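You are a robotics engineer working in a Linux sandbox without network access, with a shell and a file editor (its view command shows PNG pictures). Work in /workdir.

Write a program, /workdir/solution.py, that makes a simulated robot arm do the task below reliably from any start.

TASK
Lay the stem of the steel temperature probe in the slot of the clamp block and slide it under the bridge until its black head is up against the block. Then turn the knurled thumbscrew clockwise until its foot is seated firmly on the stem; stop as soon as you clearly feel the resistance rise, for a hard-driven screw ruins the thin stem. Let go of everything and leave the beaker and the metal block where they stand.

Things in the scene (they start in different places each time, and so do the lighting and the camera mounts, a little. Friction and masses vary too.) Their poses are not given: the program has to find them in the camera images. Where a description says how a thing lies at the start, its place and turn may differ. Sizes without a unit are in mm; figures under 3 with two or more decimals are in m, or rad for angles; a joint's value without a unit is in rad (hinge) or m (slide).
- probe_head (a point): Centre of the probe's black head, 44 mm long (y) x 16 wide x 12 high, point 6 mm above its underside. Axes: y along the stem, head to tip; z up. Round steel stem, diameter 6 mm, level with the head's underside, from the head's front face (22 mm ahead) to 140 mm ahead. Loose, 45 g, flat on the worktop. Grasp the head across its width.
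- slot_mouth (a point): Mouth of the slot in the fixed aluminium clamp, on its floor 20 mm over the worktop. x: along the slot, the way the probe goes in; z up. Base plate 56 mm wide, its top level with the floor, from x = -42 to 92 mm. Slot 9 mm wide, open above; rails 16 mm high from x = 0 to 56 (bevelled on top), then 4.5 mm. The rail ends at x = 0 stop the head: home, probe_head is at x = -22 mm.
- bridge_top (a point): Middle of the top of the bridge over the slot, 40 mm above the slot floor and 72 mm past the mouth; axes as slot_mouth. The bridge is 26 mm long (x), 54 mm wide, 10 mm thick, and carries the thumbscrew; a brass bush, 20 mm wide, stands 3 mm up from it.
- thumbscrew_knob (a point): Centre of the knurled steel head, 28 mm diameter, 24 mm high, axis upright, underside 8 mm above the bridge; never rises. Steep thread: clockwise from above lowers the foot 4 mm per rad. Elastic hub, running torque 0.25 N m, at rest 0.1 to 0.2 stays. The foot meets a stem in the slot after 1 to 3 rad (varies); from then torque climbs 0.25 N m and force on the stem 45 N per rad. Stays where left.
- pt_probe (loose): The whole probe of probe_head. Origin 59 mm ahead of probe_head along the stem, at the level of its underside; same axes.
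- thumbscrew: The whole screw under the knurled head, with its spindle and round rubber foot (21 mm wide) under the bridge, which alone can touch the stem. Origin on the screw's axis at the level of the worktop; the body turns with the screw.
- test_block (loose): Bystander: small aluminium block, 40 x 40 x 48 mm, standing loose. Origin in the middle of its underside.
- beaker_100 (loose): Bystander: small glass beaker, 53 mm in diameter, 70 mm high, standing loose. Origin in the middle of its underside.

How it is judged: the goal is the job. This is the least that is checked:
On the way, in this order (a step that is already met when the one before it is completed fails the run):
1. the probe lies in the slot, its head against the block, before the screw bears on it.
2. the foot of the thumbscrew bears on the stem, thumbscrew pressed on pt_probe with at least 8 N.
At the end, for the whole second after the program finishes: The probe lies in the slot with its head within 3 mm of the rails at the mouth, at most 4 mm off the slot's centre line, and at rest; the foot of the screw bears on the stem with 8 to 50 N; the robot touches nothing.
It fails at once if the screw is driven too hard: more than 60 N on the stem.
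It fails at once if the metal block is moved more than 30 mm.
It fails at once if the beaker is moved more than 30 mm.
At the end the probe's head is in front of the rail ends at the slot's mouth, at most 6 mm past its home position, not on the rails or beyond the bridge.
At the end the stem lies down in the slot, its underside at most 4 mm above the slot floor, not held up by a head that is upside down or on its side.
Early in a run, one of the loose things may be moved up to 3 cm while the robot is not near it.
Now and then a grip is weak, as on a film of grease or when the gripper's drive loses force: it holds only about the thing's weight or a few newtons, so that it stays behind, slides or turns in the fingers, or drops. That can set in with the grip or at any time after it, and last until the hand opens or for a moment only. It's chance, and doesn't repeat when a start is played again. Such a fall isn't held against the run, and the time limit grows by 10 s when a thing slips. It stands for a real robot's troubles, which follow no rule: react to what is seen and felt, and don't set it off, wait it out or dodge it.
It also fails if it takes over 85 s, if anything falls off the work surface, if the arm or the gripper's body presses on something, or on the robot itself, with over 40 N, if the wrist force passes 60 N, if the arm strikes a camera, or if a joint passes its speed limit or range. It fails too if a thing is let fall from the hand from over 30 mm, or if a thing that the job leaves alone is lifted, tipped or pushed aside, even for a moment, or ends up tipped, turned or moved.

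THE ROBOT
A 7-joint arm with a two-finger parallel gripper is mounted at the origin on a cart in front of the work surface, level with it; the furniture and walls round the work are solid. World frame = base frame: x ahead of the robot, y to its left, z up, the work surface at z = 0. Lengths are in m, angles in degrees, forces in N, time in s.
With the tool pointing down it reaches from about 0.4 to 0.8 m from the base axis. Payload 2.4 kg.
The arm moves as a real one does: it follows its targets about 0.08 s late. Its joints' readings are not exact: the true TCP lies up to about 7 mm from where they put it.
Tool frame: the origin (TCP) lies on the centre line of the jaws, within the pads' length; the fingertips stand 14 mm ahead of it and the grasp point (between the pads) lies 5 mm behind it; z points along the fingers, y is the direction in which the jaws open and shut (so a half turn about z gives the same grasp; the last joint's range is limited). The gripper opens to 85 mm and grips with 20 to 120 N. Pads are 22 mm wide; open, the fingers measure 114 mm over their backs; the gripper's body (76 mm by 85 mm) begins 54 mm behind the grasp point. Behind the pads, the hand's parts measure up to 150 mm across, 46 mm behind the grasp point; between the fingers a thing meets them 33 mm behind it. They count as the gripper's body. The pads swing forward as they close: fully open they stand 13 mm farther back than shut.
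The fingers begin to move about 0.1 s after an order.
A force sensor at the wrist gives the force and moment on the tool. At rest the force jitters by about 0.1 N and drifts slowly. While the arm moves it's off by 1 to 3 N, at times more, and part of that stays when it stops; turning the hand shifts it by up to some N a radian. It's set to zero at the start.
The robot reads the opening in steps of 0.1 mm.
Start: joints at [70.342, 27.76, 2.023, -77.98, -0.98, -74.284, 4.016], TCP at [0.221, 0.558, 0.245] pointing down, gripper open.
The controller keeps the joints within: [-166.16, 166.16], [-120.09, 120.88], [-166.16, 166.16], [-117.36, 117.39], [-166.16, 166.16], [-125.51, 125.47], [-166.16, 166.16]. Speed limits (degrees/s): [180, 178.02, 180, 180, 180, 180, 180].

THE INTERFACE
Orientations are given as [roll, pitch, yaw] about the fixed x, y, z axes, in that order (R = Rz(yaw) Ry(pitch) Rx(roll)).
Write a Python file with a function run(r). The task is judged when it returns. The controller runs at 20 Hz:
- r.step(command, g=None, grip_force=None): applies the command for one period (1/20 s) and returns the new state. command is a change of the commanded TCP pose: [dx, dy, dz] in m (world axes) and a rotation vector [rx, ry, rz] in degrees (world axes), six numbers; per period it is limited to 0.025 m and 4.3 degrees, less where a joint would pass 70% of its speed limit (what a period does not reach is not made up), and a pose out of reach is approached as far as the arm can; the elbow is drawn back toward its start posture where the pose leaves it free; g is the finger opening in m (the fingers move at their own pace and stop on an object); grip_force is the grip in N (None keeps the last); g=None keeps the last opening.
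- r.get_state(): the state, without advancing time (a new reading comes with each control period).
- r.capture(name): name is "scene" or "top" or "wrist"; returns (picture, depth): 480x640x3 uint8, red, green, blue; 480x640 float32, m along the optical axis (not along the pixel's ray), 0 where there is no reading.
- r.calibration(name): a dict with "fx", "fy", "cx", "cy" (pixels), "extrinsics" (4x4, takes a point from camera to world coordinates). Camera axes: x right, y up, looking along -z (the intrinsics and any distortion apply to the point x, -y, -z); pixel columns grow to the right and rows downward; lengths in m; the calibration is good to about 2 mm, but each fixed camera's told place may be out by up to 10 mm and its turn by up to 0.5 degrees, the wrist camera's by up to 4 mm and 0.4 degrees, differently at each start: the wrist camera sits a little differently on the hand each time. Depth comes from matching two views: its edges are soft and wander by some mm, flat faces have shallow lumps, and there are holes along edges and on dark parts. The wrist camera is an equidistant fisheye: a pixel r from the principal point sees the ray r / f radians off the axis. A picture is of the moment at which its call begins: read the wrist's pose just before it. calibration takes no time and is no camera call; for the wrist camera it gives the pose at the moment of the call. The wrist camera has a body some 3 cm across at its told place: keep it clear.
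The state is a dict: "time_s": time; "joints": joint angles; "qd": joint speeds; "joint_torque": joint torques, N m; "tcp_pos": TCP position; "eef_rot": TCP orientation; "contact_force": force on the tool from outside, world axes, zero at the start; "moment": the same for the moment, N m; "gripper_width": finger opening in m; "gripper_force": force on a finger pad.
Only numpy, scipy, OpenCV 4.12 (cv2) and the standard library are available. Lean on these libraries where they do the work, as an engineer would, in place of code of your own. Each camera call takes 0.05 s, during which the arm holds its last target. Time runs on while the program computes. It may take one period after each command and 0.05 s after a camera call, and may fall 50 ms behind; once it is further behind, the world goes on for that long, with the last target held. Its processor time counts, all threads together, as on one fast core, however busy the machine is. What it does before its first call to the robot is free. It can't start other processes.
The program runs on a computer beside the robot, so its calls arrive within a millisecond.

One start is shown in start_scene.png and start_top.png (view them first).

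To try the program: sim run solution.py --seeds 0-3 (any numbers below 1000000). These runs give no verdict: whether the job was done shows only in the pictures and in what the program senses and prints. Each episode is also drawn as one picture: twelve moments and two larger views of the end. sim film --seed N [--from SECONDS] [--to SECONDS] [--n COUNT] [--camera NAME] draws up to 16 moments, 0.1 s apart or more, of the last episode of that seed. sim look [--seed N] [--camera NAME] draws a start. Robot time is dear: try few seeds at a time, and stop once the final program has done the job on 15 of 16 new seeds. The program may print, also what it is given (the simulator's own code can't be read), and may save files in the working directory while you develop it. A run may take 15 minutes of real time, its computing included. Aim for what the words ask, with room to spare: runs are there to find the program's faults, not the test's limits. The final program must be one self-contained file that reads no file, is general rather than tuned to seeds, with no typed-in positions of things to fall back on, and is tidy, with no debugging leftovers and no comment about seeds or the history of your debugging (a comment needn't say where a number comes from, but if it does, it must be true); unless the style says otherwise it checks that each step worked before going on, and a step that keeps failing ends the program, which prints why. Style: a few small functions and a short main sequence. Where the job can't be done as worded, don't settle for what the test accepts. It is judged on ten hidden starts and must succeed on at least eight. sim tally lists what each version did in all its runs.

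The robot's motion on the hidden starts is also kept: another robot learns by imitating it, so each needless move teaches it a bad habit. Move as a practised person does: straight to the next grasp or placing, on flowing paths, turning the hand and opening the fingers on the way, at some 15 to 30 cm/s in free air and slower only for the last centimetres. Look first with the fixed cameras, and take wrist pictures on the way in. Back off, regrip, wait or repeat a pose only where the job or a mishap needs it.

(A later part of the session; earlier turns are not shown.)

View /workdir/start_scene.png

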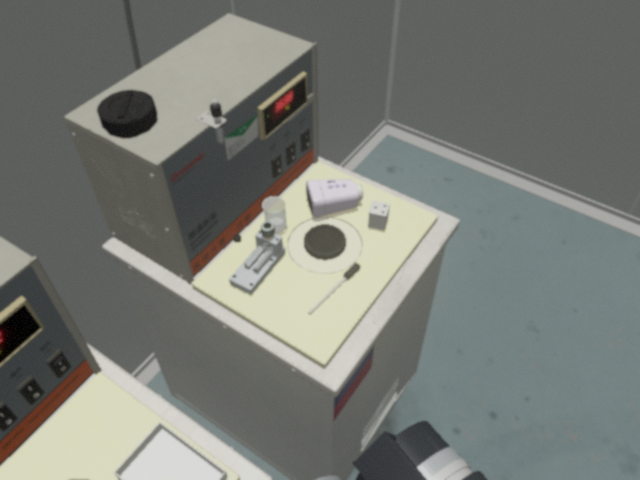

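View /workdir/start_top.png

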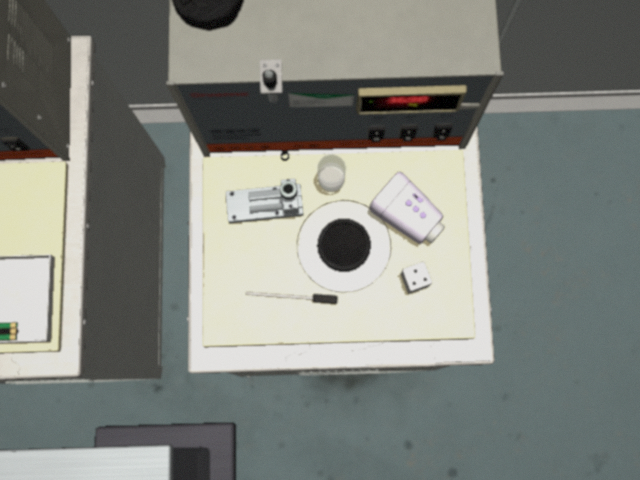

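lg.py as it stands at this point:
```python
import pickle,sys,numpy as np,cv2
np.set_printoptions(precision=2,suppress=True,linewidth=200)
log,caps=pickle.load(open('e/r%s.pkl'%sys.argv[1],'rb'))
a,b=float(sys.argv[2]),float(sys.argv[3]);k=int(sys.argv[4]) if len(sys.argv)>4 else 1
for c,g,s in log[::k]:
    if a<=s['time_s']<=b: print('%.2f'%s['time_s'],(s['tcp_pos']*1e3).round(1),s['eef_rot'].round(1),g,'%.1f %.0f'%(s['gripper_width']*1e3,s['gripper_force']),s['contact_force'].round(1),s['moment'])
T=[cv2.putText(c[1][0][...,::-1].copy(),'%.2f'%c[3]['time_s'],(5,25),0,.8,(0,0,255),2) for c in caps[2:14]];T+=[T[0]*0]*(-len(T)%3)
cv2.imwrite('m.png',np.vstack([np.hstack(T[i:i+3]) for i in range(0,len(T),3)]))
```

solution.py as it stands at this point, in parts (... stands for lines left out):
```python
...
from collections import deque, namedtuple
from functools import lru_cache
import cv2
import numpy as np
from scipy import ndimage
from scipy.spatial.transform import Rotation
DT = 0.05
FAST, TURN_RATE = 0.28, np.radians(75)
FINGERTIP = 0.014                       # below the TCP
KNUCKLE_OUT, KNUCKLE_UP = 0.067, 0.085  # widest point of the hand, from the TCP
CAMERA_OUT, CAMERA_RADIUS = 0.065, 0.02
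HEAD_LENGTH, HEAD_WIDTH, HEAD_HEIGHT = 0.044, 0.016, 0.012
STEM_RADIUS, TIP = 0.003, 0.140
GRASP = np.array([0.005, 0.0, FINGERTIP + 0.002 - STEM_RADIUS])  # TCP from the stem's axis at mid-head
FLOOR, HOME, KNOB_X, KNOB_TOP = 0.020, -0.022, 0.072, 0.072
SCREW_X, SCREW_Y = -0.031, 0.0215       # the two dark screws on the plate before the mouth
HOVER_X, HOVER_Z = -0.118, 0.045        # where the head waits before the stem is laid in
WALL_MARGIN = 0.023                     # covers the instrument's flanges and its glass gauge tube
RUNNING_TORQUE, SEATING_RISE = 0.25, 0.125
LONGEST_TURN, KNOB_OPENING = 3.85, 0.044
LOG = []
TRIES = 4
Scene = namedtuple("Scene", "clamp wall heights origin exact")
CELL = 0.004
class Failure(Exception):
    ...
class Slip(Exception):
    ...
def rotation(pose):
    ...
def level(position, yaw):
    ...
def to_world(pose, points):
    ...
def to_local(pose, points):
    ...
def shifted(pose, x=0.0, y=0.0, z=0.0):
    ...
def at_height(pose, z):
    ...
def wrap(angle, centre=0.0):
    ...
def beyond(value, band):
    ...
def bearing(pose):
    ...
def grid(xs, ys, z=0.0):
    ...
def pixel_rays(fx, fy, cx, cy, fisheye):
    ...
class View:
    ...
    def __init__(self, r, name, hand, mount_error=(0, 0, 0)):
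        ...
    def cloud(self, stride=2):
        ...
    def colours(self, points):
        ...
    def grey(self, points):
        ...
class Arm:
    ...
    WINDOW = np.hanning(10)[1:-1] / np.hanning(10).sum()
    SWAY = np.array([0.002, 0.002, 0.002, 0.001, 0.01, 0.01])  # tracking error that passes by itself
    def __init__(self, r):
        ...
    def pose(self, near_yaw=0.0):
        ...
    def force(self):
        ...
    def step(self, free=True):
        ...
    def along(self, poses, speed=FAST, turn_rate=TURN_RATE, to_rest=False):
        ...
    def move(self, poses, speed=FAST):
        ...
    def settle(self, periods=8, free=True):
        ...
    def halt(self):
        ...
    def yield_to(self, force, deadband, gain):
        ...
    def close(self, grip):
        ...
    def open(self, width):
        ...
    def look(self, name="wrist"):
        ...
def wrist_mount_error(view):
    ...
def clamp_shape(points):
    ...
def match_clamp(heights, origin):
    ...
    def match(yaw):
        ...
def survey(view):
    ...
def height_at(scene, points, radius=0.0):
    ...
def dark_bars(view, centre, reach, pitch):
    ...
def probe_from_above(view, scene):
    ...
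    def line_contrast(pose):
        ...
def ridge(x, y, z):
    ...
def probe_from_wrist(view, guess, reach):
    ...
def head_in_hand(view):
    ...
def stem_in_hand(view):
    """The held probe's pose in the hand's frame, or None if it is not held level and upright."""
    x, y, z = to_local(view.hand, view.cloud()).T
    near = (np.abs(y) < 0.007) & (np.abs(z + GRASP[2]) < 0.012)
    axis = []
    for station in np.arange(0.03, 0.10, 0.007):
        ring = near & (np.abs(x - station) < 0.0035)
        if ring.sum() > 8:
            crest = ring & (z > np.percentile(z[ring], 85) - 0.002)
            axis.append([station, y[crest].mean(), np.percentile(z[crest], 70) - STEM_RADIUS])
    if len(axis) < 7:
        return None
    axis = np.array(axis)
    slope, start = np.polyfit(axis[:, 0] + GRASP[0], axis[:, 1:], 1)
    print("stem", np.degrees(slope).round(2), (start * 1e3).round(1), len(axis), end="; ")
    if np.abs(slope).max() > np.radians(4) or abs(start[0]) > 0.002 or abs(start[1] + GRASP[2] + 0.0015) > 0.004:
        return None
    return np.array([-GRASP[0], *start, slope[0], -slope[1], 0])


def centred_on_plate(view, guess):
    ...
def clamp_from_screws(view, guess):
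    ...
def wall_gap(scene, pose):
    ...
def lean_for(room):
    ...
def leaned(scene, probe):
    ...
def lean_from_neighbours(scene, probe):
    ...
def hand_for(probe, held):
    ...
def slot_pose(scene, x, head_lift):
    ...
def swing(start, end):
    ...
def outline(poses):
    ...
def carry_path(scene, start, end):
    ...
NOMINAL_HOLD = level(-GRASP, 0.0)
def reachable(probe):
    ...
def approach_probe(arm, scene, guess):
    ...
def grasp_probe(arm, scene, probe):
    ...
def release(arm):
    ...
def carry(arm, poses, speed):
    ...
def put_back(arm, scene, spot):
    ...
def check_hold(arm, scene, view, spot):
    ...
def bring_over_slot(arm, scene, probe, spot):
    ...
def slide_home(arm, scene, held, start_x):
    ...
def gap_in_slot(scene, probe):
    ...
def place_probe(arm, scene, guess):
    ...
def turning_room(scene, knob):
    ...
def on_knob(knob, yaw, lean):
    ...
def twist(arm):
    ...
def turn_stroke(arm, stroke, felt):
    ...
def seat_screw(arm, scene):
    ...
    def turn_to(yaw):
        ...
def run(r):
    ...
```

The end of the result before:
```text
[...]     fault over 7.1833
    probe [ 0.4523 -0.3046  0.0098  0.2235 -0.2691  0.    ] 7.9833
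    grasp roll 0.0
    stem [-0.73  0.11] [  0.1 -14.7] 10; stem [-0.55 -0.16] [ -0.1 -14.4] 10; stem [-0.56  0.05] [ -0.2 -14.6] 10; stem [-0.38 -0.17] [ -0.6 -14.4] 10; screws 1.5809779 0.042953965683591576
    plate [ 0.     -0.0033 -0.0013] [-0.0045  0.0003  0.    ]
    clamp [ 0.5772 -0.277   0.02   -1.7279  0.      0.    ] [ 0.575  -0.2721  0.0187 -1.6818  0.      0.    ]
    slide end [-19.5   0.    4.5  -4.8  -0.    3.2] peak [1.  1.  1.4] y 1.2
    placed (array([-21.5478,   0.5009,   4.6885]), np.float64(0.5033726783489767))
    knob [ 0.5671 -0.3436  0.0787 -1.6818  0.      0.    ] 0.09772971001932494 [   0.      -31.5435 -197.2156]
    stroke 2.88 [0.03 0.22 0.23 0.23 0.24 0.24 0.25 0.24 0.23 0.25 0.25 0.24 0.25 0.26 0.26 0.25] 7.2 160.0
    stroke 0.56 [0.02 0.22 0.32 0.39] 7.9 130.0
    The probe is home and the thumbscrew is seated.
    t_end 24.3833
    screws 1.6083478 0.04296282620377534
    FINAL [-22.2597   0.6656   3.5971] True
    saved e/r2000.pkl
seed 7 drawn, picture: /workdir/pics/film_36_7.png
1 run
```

```bash
cd /workdir; python3 lg.py 2000 6.8 7.3; mk(){ sed "s/^FAULT=None/FAULT=$2/" dev.py > f$1.py; }
mk a "('probe',0.6,99,.0149)"; mk b "('probe',.6,.3,.0146)"; mk c "('probe',3.7,99,.019)"; sed "s/^FAULT=None/FAULT=None;S['lean_from_neighbours']=lambda s,p:.22/" dev.py > fe.py
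for k in a b c e; do sim run f$k.py --seeds 4 > o$k.txt & done; wait; cat o[abce].txt
```

```text
6.83 [ 430.6 -334.5   71.7] [179.9  -0.1  29.6] 0.0 13.2 51 [-0.  -1.2 -0.4] [-0.01  0.    0.  ]
6.88 [ 435.6 -329.6   73.8] [179.8  -0.2  26. ] 0.0 13.2 51 [ 0.1 -1.  -0.4] [ 0.01 -0.    0.  ]
6.93 [ 440.4 -324.7   75. ] [179.8  -0.2  22.3] 0.0153 13.2 51 [-0.5 -0.7 -0.3] [-0.01  0.    0.02]
6.98 [ 445.  -319.9   75.6] [179.9  -0.2  18.6] 0.0153 13.2 51 [-0.3 -0.8  0.5] [-0.   -0.   -0.02]
7.03 [ 449.6 -315.    75.8] [179.9  -0.2  15. ] 0.0153 15.2 0 [-1.   0.1  0.4] [-0.01 -0.01 -0.  ]
7.08 [ 454.1 -310.2   75.9] [179.9  -0.2  11.3] 0.0153 15.3 0 [-0.6 -0.6  0.4] [-0.    0.01 -0.01]
7.13 [ 458.6 -305.4   76. ] [179.9  -0.2   7.6] 0.0153 15.3 0 [-0.8 -0.6 -0.1] [-0.01 -0.02 -0.  ]
7.23 [ 465.6 -298.2   76.6] [179.9  -0.2   2.8] 0.034 15.3 0 [-0.7 -1.2  0.3] [-0.05  0.    0.  ]
7.28 [ 467.9 -295.1   77.5] [180.   -0.1   0. ] 0.034 15.3 0 [-0.1 -0.9 -0. ] [-0.03  0.03 -0.01]
seed 4: ran (19.55 s, 0.1 s of it while the program computed)
  peaks (forces smoothed over 0.04 s; joint_speed as a share of its limit): {'wrist_N': 10.87, 'joint_speed': 0.47}
  printed:
    probe [ 0.3834 -0.271   0.0051 -0.0152 -0.      0.    ] 4.05
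    grasp roll 0.0
    stem [-0.12 -0.51] [ -0.  -15.7] 10; stem [-0.17 -0.89] [ -0.1 -15.4] 10; stem [-0.   -1.07] [ -0.1 -15.4] 10; stem [ 0.21 -0.88] [ -0.4 -15.6] 10; screws 1.5689027 0.04269499055250811
    plate [ 0.      0.0067 -0.0003] [-0.0093  0.0007  0.    ]
    clamp [ 0.5776 -0.286   0.02   -1.7977  0.      0.    ] [ 0.5869 -0.2786  0.0197 -1.7419  0.      0.    ]
    slide end [-21.4  -0.3   4.8  -4.6  -1.4   0.4] peak [1.8 0.8 1.4] y 1.2
    fault over 10.55
    placed (array([-21.2684,  -0.1053,   4.1369]), np.float64(-0.06194361053619255))
    knob [ 0.5746 -0.3495  0.0797 -1.7419  0.      0.    ] 0.08982233806773207 [   0.1197  -45.5006 -197.3109]
    stroke 2.23 [0.02 0.23 0.23 0.23 0.25 0.24 0.25 0.24 0.24 0.25 0.27 0.32] 8.6 138.0
    The probe is home and the thumbscrew is seated.
    t_end 16.65
    screws 1.4023465 0.0424720620533159
    FINAL [-22.2613   0.0367   3.5386] True
    saved e/r2108.pkl
seed 4 drawn, picture: /workdir/pics/film_40_4.png
1 run
seed 4: ran (19.5 s, 0.1 s of it while the program computed)
  peaks (forces smoothed over 0.04 s; joint_speed as a share of its limit): {'wrist_N': 10.87, 'joint_speed': 0.47}
  printed:
    probe [ 0.3834 -0.271   0.0051 -0.0152 -0.      0.    ] 4.05
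    grasp roll 0.0
    stem [-0.12 -0.51] [ -0.  -15.7] 10; fault over 6.45
    stem [-0.22 -0.55] [  0.1 -15.6] 10; stem [-0.12 -0.57] [ -0.1 -15.6] 10; stem [ 0.1  -0.43] [ -0.5 -15.8] 10; screws 1.5581696 0.042685836138388
    plate [ 0.      0.0067 -0.0003] [-0.0094  0.0007  0.    ]
    clamp [ 0.5776 -0.286   0.02   -1.7977  0.      0.    ] [ 0.5868 -0.2785  0.0197 -1.7432  0.      0.    ]
    slide end [-21.9  -0.4   4.7  -4.5  -1.1   0.5] peak [1.4 0.7 1.2] y 1.2
    placed (array([-21.159 ,  -0.0217,   4.1906]), np.float64(0.009616448801463255))
    knob [ 0.5745 -0.3495  0.0797 -1.7432  0.      0.    ] 0.08991133226920055 [   0.0597  -45.3873 -197.3127]
    stroke 2.23 [0.02 0.22 0.25 0.24 0.24 0.24 0.24 0.25 0.26 0.27 0.27 0.33] 8.9 138.0
    The probe is home and the thumbscrew is seated.
    t_end 16.6
    screws 1.4035857 0.042474130245974295
    FINAL [-22.3847   0.1094   3.3593] True
    saved e/r2114.pkl
seed 4 drawn, picture: /workdir/pics/film_43_4.png
1 run
seed 4: ran (25.0 s, 0.1 s of it while the program computed)
  peaks (forces smoothed over 0.04 s; joint_speed as a share of its limit): {'wrist_N': 11.09, 'joint_speed': 0.47}
  printed:
    probe [ 0.3834 -0.271   0.0051 -0.0152 -0.      0.    ] 4.05
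    grasp roll 0.0
    stem [-0.12 -0.51] [ -0.  -15.7] 10; stem [-0.22 -0.54] [  0.  -15.7] 10; stem [-0.12 -0.57] [ -0.1 -15.6] 10; stem [ 0.1  -0.43] [ -0.5 -15.8] 10; screws 1.559782 0.04269144477679622
    plate [-0.      0.0067 -0.0003] [-0.0094  0.0007  0.    ]
    clamp [ 0.5776 -0.286   0.02   -1.7977  0.      0.    ] [ 0.5868 -0.2785  0.0197 -1.7432  0.      0.    ]
    slide end [-17.9   0.    5.5   0.8  -0.1   0.9] peak [1.4 0.7 1.6] y 1.2
    fault over 10.7
    placed None
    probe [ 0.5967 -0.2172  0.0244 -1.7432 -0.      0.    ] 13.35
    grasp roll 9.90792779333924
    slide end [-22.4   1.3   7.8  -4.8   1.5   3.2] peak [2.7 1.3 7.2] y 1.9
    placed (array([-21.0219,   0.483 ,   4.3399]), np.float64(0.1500551162580565))
    knob [ 0.5745 -0.3495  0.0797 -1.7432  0.      0.    ] 0.08991407952290582 [   0.0579  -45.3838 -197.3127]
    stroke 2.23 [0.01 0.21 0.24 0.24 0.23 0.24 0.23 0.24 0.24 0.24 0.25 0.32] 7.3 139.0
    The probe is home and the thumbscrew is seated.
    t_end 22.1
    screws 1.4000316 0.04248563962450877
    FINAL [-22.1697   0.7521   3.4983] True
    saved e/r2113.pkl
seed 4 drawn, picture: /workdir/pics/film_42_4.png
1 run
seed 4: ran (19.44 s, 0.09 s of it while the program computed)
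  peaks (forces smoothed over 0.04 s; joint_speed as a share of its limit): {'wrist_N': 9.87, 'joint_speed': 0.47}
  printed:
    probe [ 0.3834 -0.271   0.0049 -0.0152 -0.      0.    ] 4.0417
    grasp roll 12.60507149287811
    stem [ 0.21 -0.14] [ -1.6 -16.9] 10; stem [ 0.24 -0.21] [ -1.7 -16.8] 10; stem [-0.   -0.16] [ -1.3 -16.9] 10; stem [ 0.08 -0.27] [ -1.6 -16.8] 10; screws 1.5520768 0.04262619584046641
    plate [ 0.      0.0063 -0.0002] [-0.0093  0.001   0.    ]
    clamp [ 0.5776 -0.286   0.02   -1.7977  0.      0.    ] [ 0.5868 -0.2786  0.0198 -1.7418  0.      0.    ]
    slide end [-22.9  -0.1   4.9  -4.3  -0.9   1.2] peak [0.9 1.2 1. ] y 1.2
    placed (array([-21.2268,   0.392 ,   4.085 ]), np.float64(-0.4078173535501725))
    knob [ 0.5746 -0.3495  0.0798 -1.7418  0.      0.    ] 0.08981275313909459 [   0.1261  -45.5127 -197.3151]
    stroke 2.23 [0.01 0.21 0.23 0.25 0.24 0.24 0.25 0.25 0.24 0.24 0.26 0.34] 7.8 138.0
    The probe is home and the thumbscrew is seated.
    t_end 16.5417
    screws 1.4066235 0.04247337122374264
    FINAL [-22.3469   0.3728   3.5503] True
    saved e/r2110.pkl
seed 4 drawn, picture: /workdir/pics/film_41_4.png
1 run
```

```bash
cd /workdir; sed -i 's/abs(start\[0\]) > 0.002 /abs(start[0]) > 0.0028 /' solution.py; mk(){ sed "s/^FAULT=None/FAULT=$2/" dev.py > f$1.py; }
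mk a "('probe',0.6,99,.01505)"; mk b "('probe',.9,99,.01515)"; mk c "('probe',1.6,99,.0151)"
for k in a b c; do sim run f$k.py --seeds 4 > o$k.txt & done; wait; cat o[abc].txt
```

```text
seed 4: ran (26.7 s, 0.1 s of it while the program computed)
  peaks (forces smoothed over 0.04 s; joint_speed as a share of its limit): {'wrist_N': 10.87, 'joint_speed': 0.47}
  printed:
    probe [ 0.3834 -0.271   0.0051 -0.0152 -0.      0.    ] 4.05
    grasp roll 0.0
    stem [-0.12 -0.51] [ -0.  -15.7] 10; The probe slipped; taking it up again.
    fault over 6.75
    probe [ 0.4335 -0.2171  0.0081 -0.5191  0.      0.    ] 7.3
    grasp roll 0.0
    stem [ 0.28 -2.39] [ -3.5 -13.3] 10; The probe slipped; taking it up again.
    probe [ 0.3828 -0.2698  0.0083 -0.      0.      0.    ] 13.25
    grasp roll 0.0
    stem [-0.2  -2.17] [ -3.3 -13.6] 10; The probe slipped; taking it up again.
    probe [ 0.383  -0.2699  0.0083 -0.0185  0.      0.    ] 19.2
    grasp roll 0.0
    stem [ 0.04 -2.21] [ -3.2 -13.5] 10; The probe slipped; taking it up again.
    Stopped: the probe could not be brought home.
    t_end 25.4
    saved e/r2203.pkl
seed 4 drawn, picture: /workdir/pics/film_45_4.png
1 run
seed 4: ran (10.65 s, 0.1 s of it while the program computed)
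  peaks (forces smoothed over 0.04 s; joint_speed as a share of its limit): {'wrist_N': 10.87, 'joint_speed': 0.47}
  printed:
    probe [ 0.3834 -0.271   0.0051 -0.0152 -0.      0.    ] 4.05
    grasp roll 0.0
    stem [-0.12 -0.51] [ -0.  -15.7] 10; The probe slipped; taking it up again.
    fault over 6.75
    Stopped: the probe is not to be seen.
    t_end 9.35
    saved e/r2204.pkl
seed 4 drawn, picture: /workdir/pics/film_44_4.png
1 run
seed 4: ran (16.14 s, 0.09 s of it while the program computed)
  peaks (forces smoothed over 0.04 s; joint_speed as a share of its limit): {'wrist_N': 10.88, 'joint_speed': 0.47}
  printed:
    probe [ 0.3834 -0.271   0.0049 -0.0152 -0.      0.    ] 4.0417
    grasp roll 0.0
    stem [-0.15 -0.5 ] [ -0.  -15.6] 10; stem [-0.26 -0.66] [  0.1 -15.4] 10; stem [ 0.58 -7.18] [ -0.4 -17.4] 8; fault over 11.1917
    The probe slipped; taking it up again.
    Stopped: the probe is not to be seen.
    t_end 14.8417
    saved e/r2201.pkl
seed 4 drawn, picture: /workdir/pics/film_46_4.png
1 run
```

```bash
cd /workdir; python3 lg.py 2201 7 12 3
```

View /workdir/m.png

View /workdir/pics/film_44_4.png

```text
7.14 [ 522.  -207.   132.8] [-179.9   -0.1  -68.8] 0.0 13.0 50 [ 1.1  0.9 -0.7] [ 0.07 -0.03 -0.01]
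7.29 [ 543.6 -196.1  128.7] [-179.8   -0.1  -79.8] 0.0151 15.1 2 [2.3 0.7 0.2] [ 0.01 -0.07 -0.02]
7.49 [ 563.8 -186.   120.3] [-177.4   -0.2  -89.9] 0.0151 15.1 0 [0.9 0.7 0.8] [ 0.02 -0.03 -0.01]
7.64 [ 569.2 -182.6  116.9] [-174.4   -0.1  -95. ] 0.0151 15.1 0 [ 0.7  1.5 -0.4] [ 0.06  0.07 -0.01]
7.79 [ 562.7 -186.9  124.2] [-177.1   -0.1  -91.4] 0.0151 15.1 0 [2.3 1.  0.2] [ 0.05 -0.03 -0.03]
7.94 [ 548.9 -197.6  131. ] [-179.5   -0.3  -82. ] 0.0151 15.1 0 [1.8 2.3 0. ] [ 0.05 -0.06 -0.02]
8.09 [ 526.5 -207.6  132.9] [-180.    -0.1  -71.4] 0.0151 15.1 0 [ 0.6  0.2 -0.8] [ 0.05 -0.03 -0.03]
8.24 [ 505.4 -217.7  133.2] [-180.    -0.1  -60.5] 0.0151 15.1 0 [1.  1.1 0.4] [ 0.04 -0.02 -0.02]
8.39 [ 484.8 -227.8  131.2] [-179.9   -0.2  -49.7] 0.0151 15.1 0 [-0.5  1.7  0. ] [ 0.05 -0.02 -0.01]
8.54 [ 464.2 -237.6  122.4] [-179.9   -0.2  -39. ] 0.0151 15.1 0 [-1.   1.3 -0.1] [ 0.05 -0.02 -0.04]
8.69 [ 443.4 -246.9  109.2] [-180.    -0.1  -28.4] 0.0151 15.1 0 [ 0.9  1.3 -0.4] [ 0.04 -0.   -0.02]
8.84 [ 422.8 -256.2   95.9] [-180.    -0.1  -17.9] 0.0151 15.1 0 [ 0.   2.  -0.2] [ 0.04 -0.    0.  ]
8.99 [ 405.  -265.    84.7] [-180.   -0.   -8.] 0.0151 15.1 0 [-0.4  0.9 -0.6] [ 0.02  0.04 -0.02]
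9.14 [ 400.9 -270.5   81.4] [-179.9   -0.    -2.3] 0.0151 15.1 0 [0.2 0.3 0.5] [ 0.01  0.01 -0.01]
9.29 [ 402.  -271.3   81.1] [180.   -0.1  -1. ] 0.0151 15.1 0 [0.2 0.9 0.2] [ 0.02 -0.    0.01]
9.44 [ 402.  -271.6   77.9] [179.9  -0.2  -0.8] 0.0151 15.1 0 [0.4 1.1 0.3] [ 0.04 -0.01 -0.  ]
9.59 [ 399.  -271.1   72.5] [180.   -0.   -0.8] 0.0151 15.1 0 [-0.2  0.8  0.3] [ 0.02  0.01 -0.01]
9.74 [ 397.3 -271.    68. ] [-180.    -0.    -0.8] 0.0151 15.1 0 [0.  0.6 0.3] [ 0.03 -0.02 -0.02]
9.89 [ 395.7 -270.9   63.7] [-180.    -0.    -0.9] 0.0151 15.1 0 [-0.4  0.6  0.4] [ 0.04  0.   -0.02]
10.04 [ 394.4 -270.9   59.4] [-180.    -0.    -0.9] 0.0151 15.1 0 [-0.5  0.7 -0.2] [ 0.04 -0.   -0.01]
10.19 [ 393.1 -270.9   55.1] [-180.    -0.    -0.9] 0.0151 15.1 0 [-0.   1.1  0.2] [ 0.03  0.01 -0.01]
10.34 [ 392.  -270.9   50.7] [-180.    -0.    -0.9] 0.0151 15.1 0 [-0.   0.7 -0.2] [ 0.05 -0.01 -0.  ]
10.49 [ 391.  -271.    46.3] [-180.    -0.    -0.9] 0.0151 15.1 0 [-0.2  0.7  0. ] [0.04 0.01 0.  ]
10.64 [ 390.2 -271.1   41.9] [-180.    -0.    -0.9] 0.0151 15.1 0 [-0.1  0.7  0.1] [ 0.03 -0.01  0.  ]
10.79 [ 389.4 -271.3   37.5] [-180.    -0.    -0.9] 0.0151 15.1 0 [ 0.1  0.7 -0. ] [ 0.02 -0.   -0.02]
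10.94 [ 389.1 -271.1   33. ] [-180.    -0.    -0.9] 0.0151 15.1 0 [0.2 1.  0.1] [ 0.03 -0.   -0.01]
11.09 [ 388.8 -271.    28.5] [-180.    -0.    -0.9] 0.0151 15.1 0 [0.1 0.9 0.3] [ 0.04 -0.   -0.01]
11.24 [ 388.6 -270.9   24.1] [-180.    -0.    -0.9] 0.03 15.1 0 [-0.3  0.8 -0.2] [ 0.03  0.01 -0.01]
11.39 [ 388.4 -270.8   23.1] [-180.     0.    -0.9] 0.03 28.4 0 [-0.2  1.   0.1] [ 0.03  0.   -0.02]
11.54 [ 388.4 -270.7   23.4] [-179.9    0.    -0.9] 0.03 30.0 0 [ 0.1  1.  -0.6] [ 0.02 -0.02  0.01]
11.69 [ 387.1 -269.3   33.5] [-179.7    0.2   -0.9] 0.03 30.0 0 [-0.2  1.3 -1.1] [ 0.05  0.   -0.02]
11.84 [ 388.2 -270.3   59. ] [-179.9    0.    -0.9] 0.034 30.0 0 [-0.3  0.4 -0. ] [ 0.02 -0.   -0.  ]
11.99 [ 388.4 -270.2   87.3] [-179.9   -0.    -0.9] 0.034 34.0 0 [0.5 0.5 0.1] [ 0.02 -0.01 -0.01]
```

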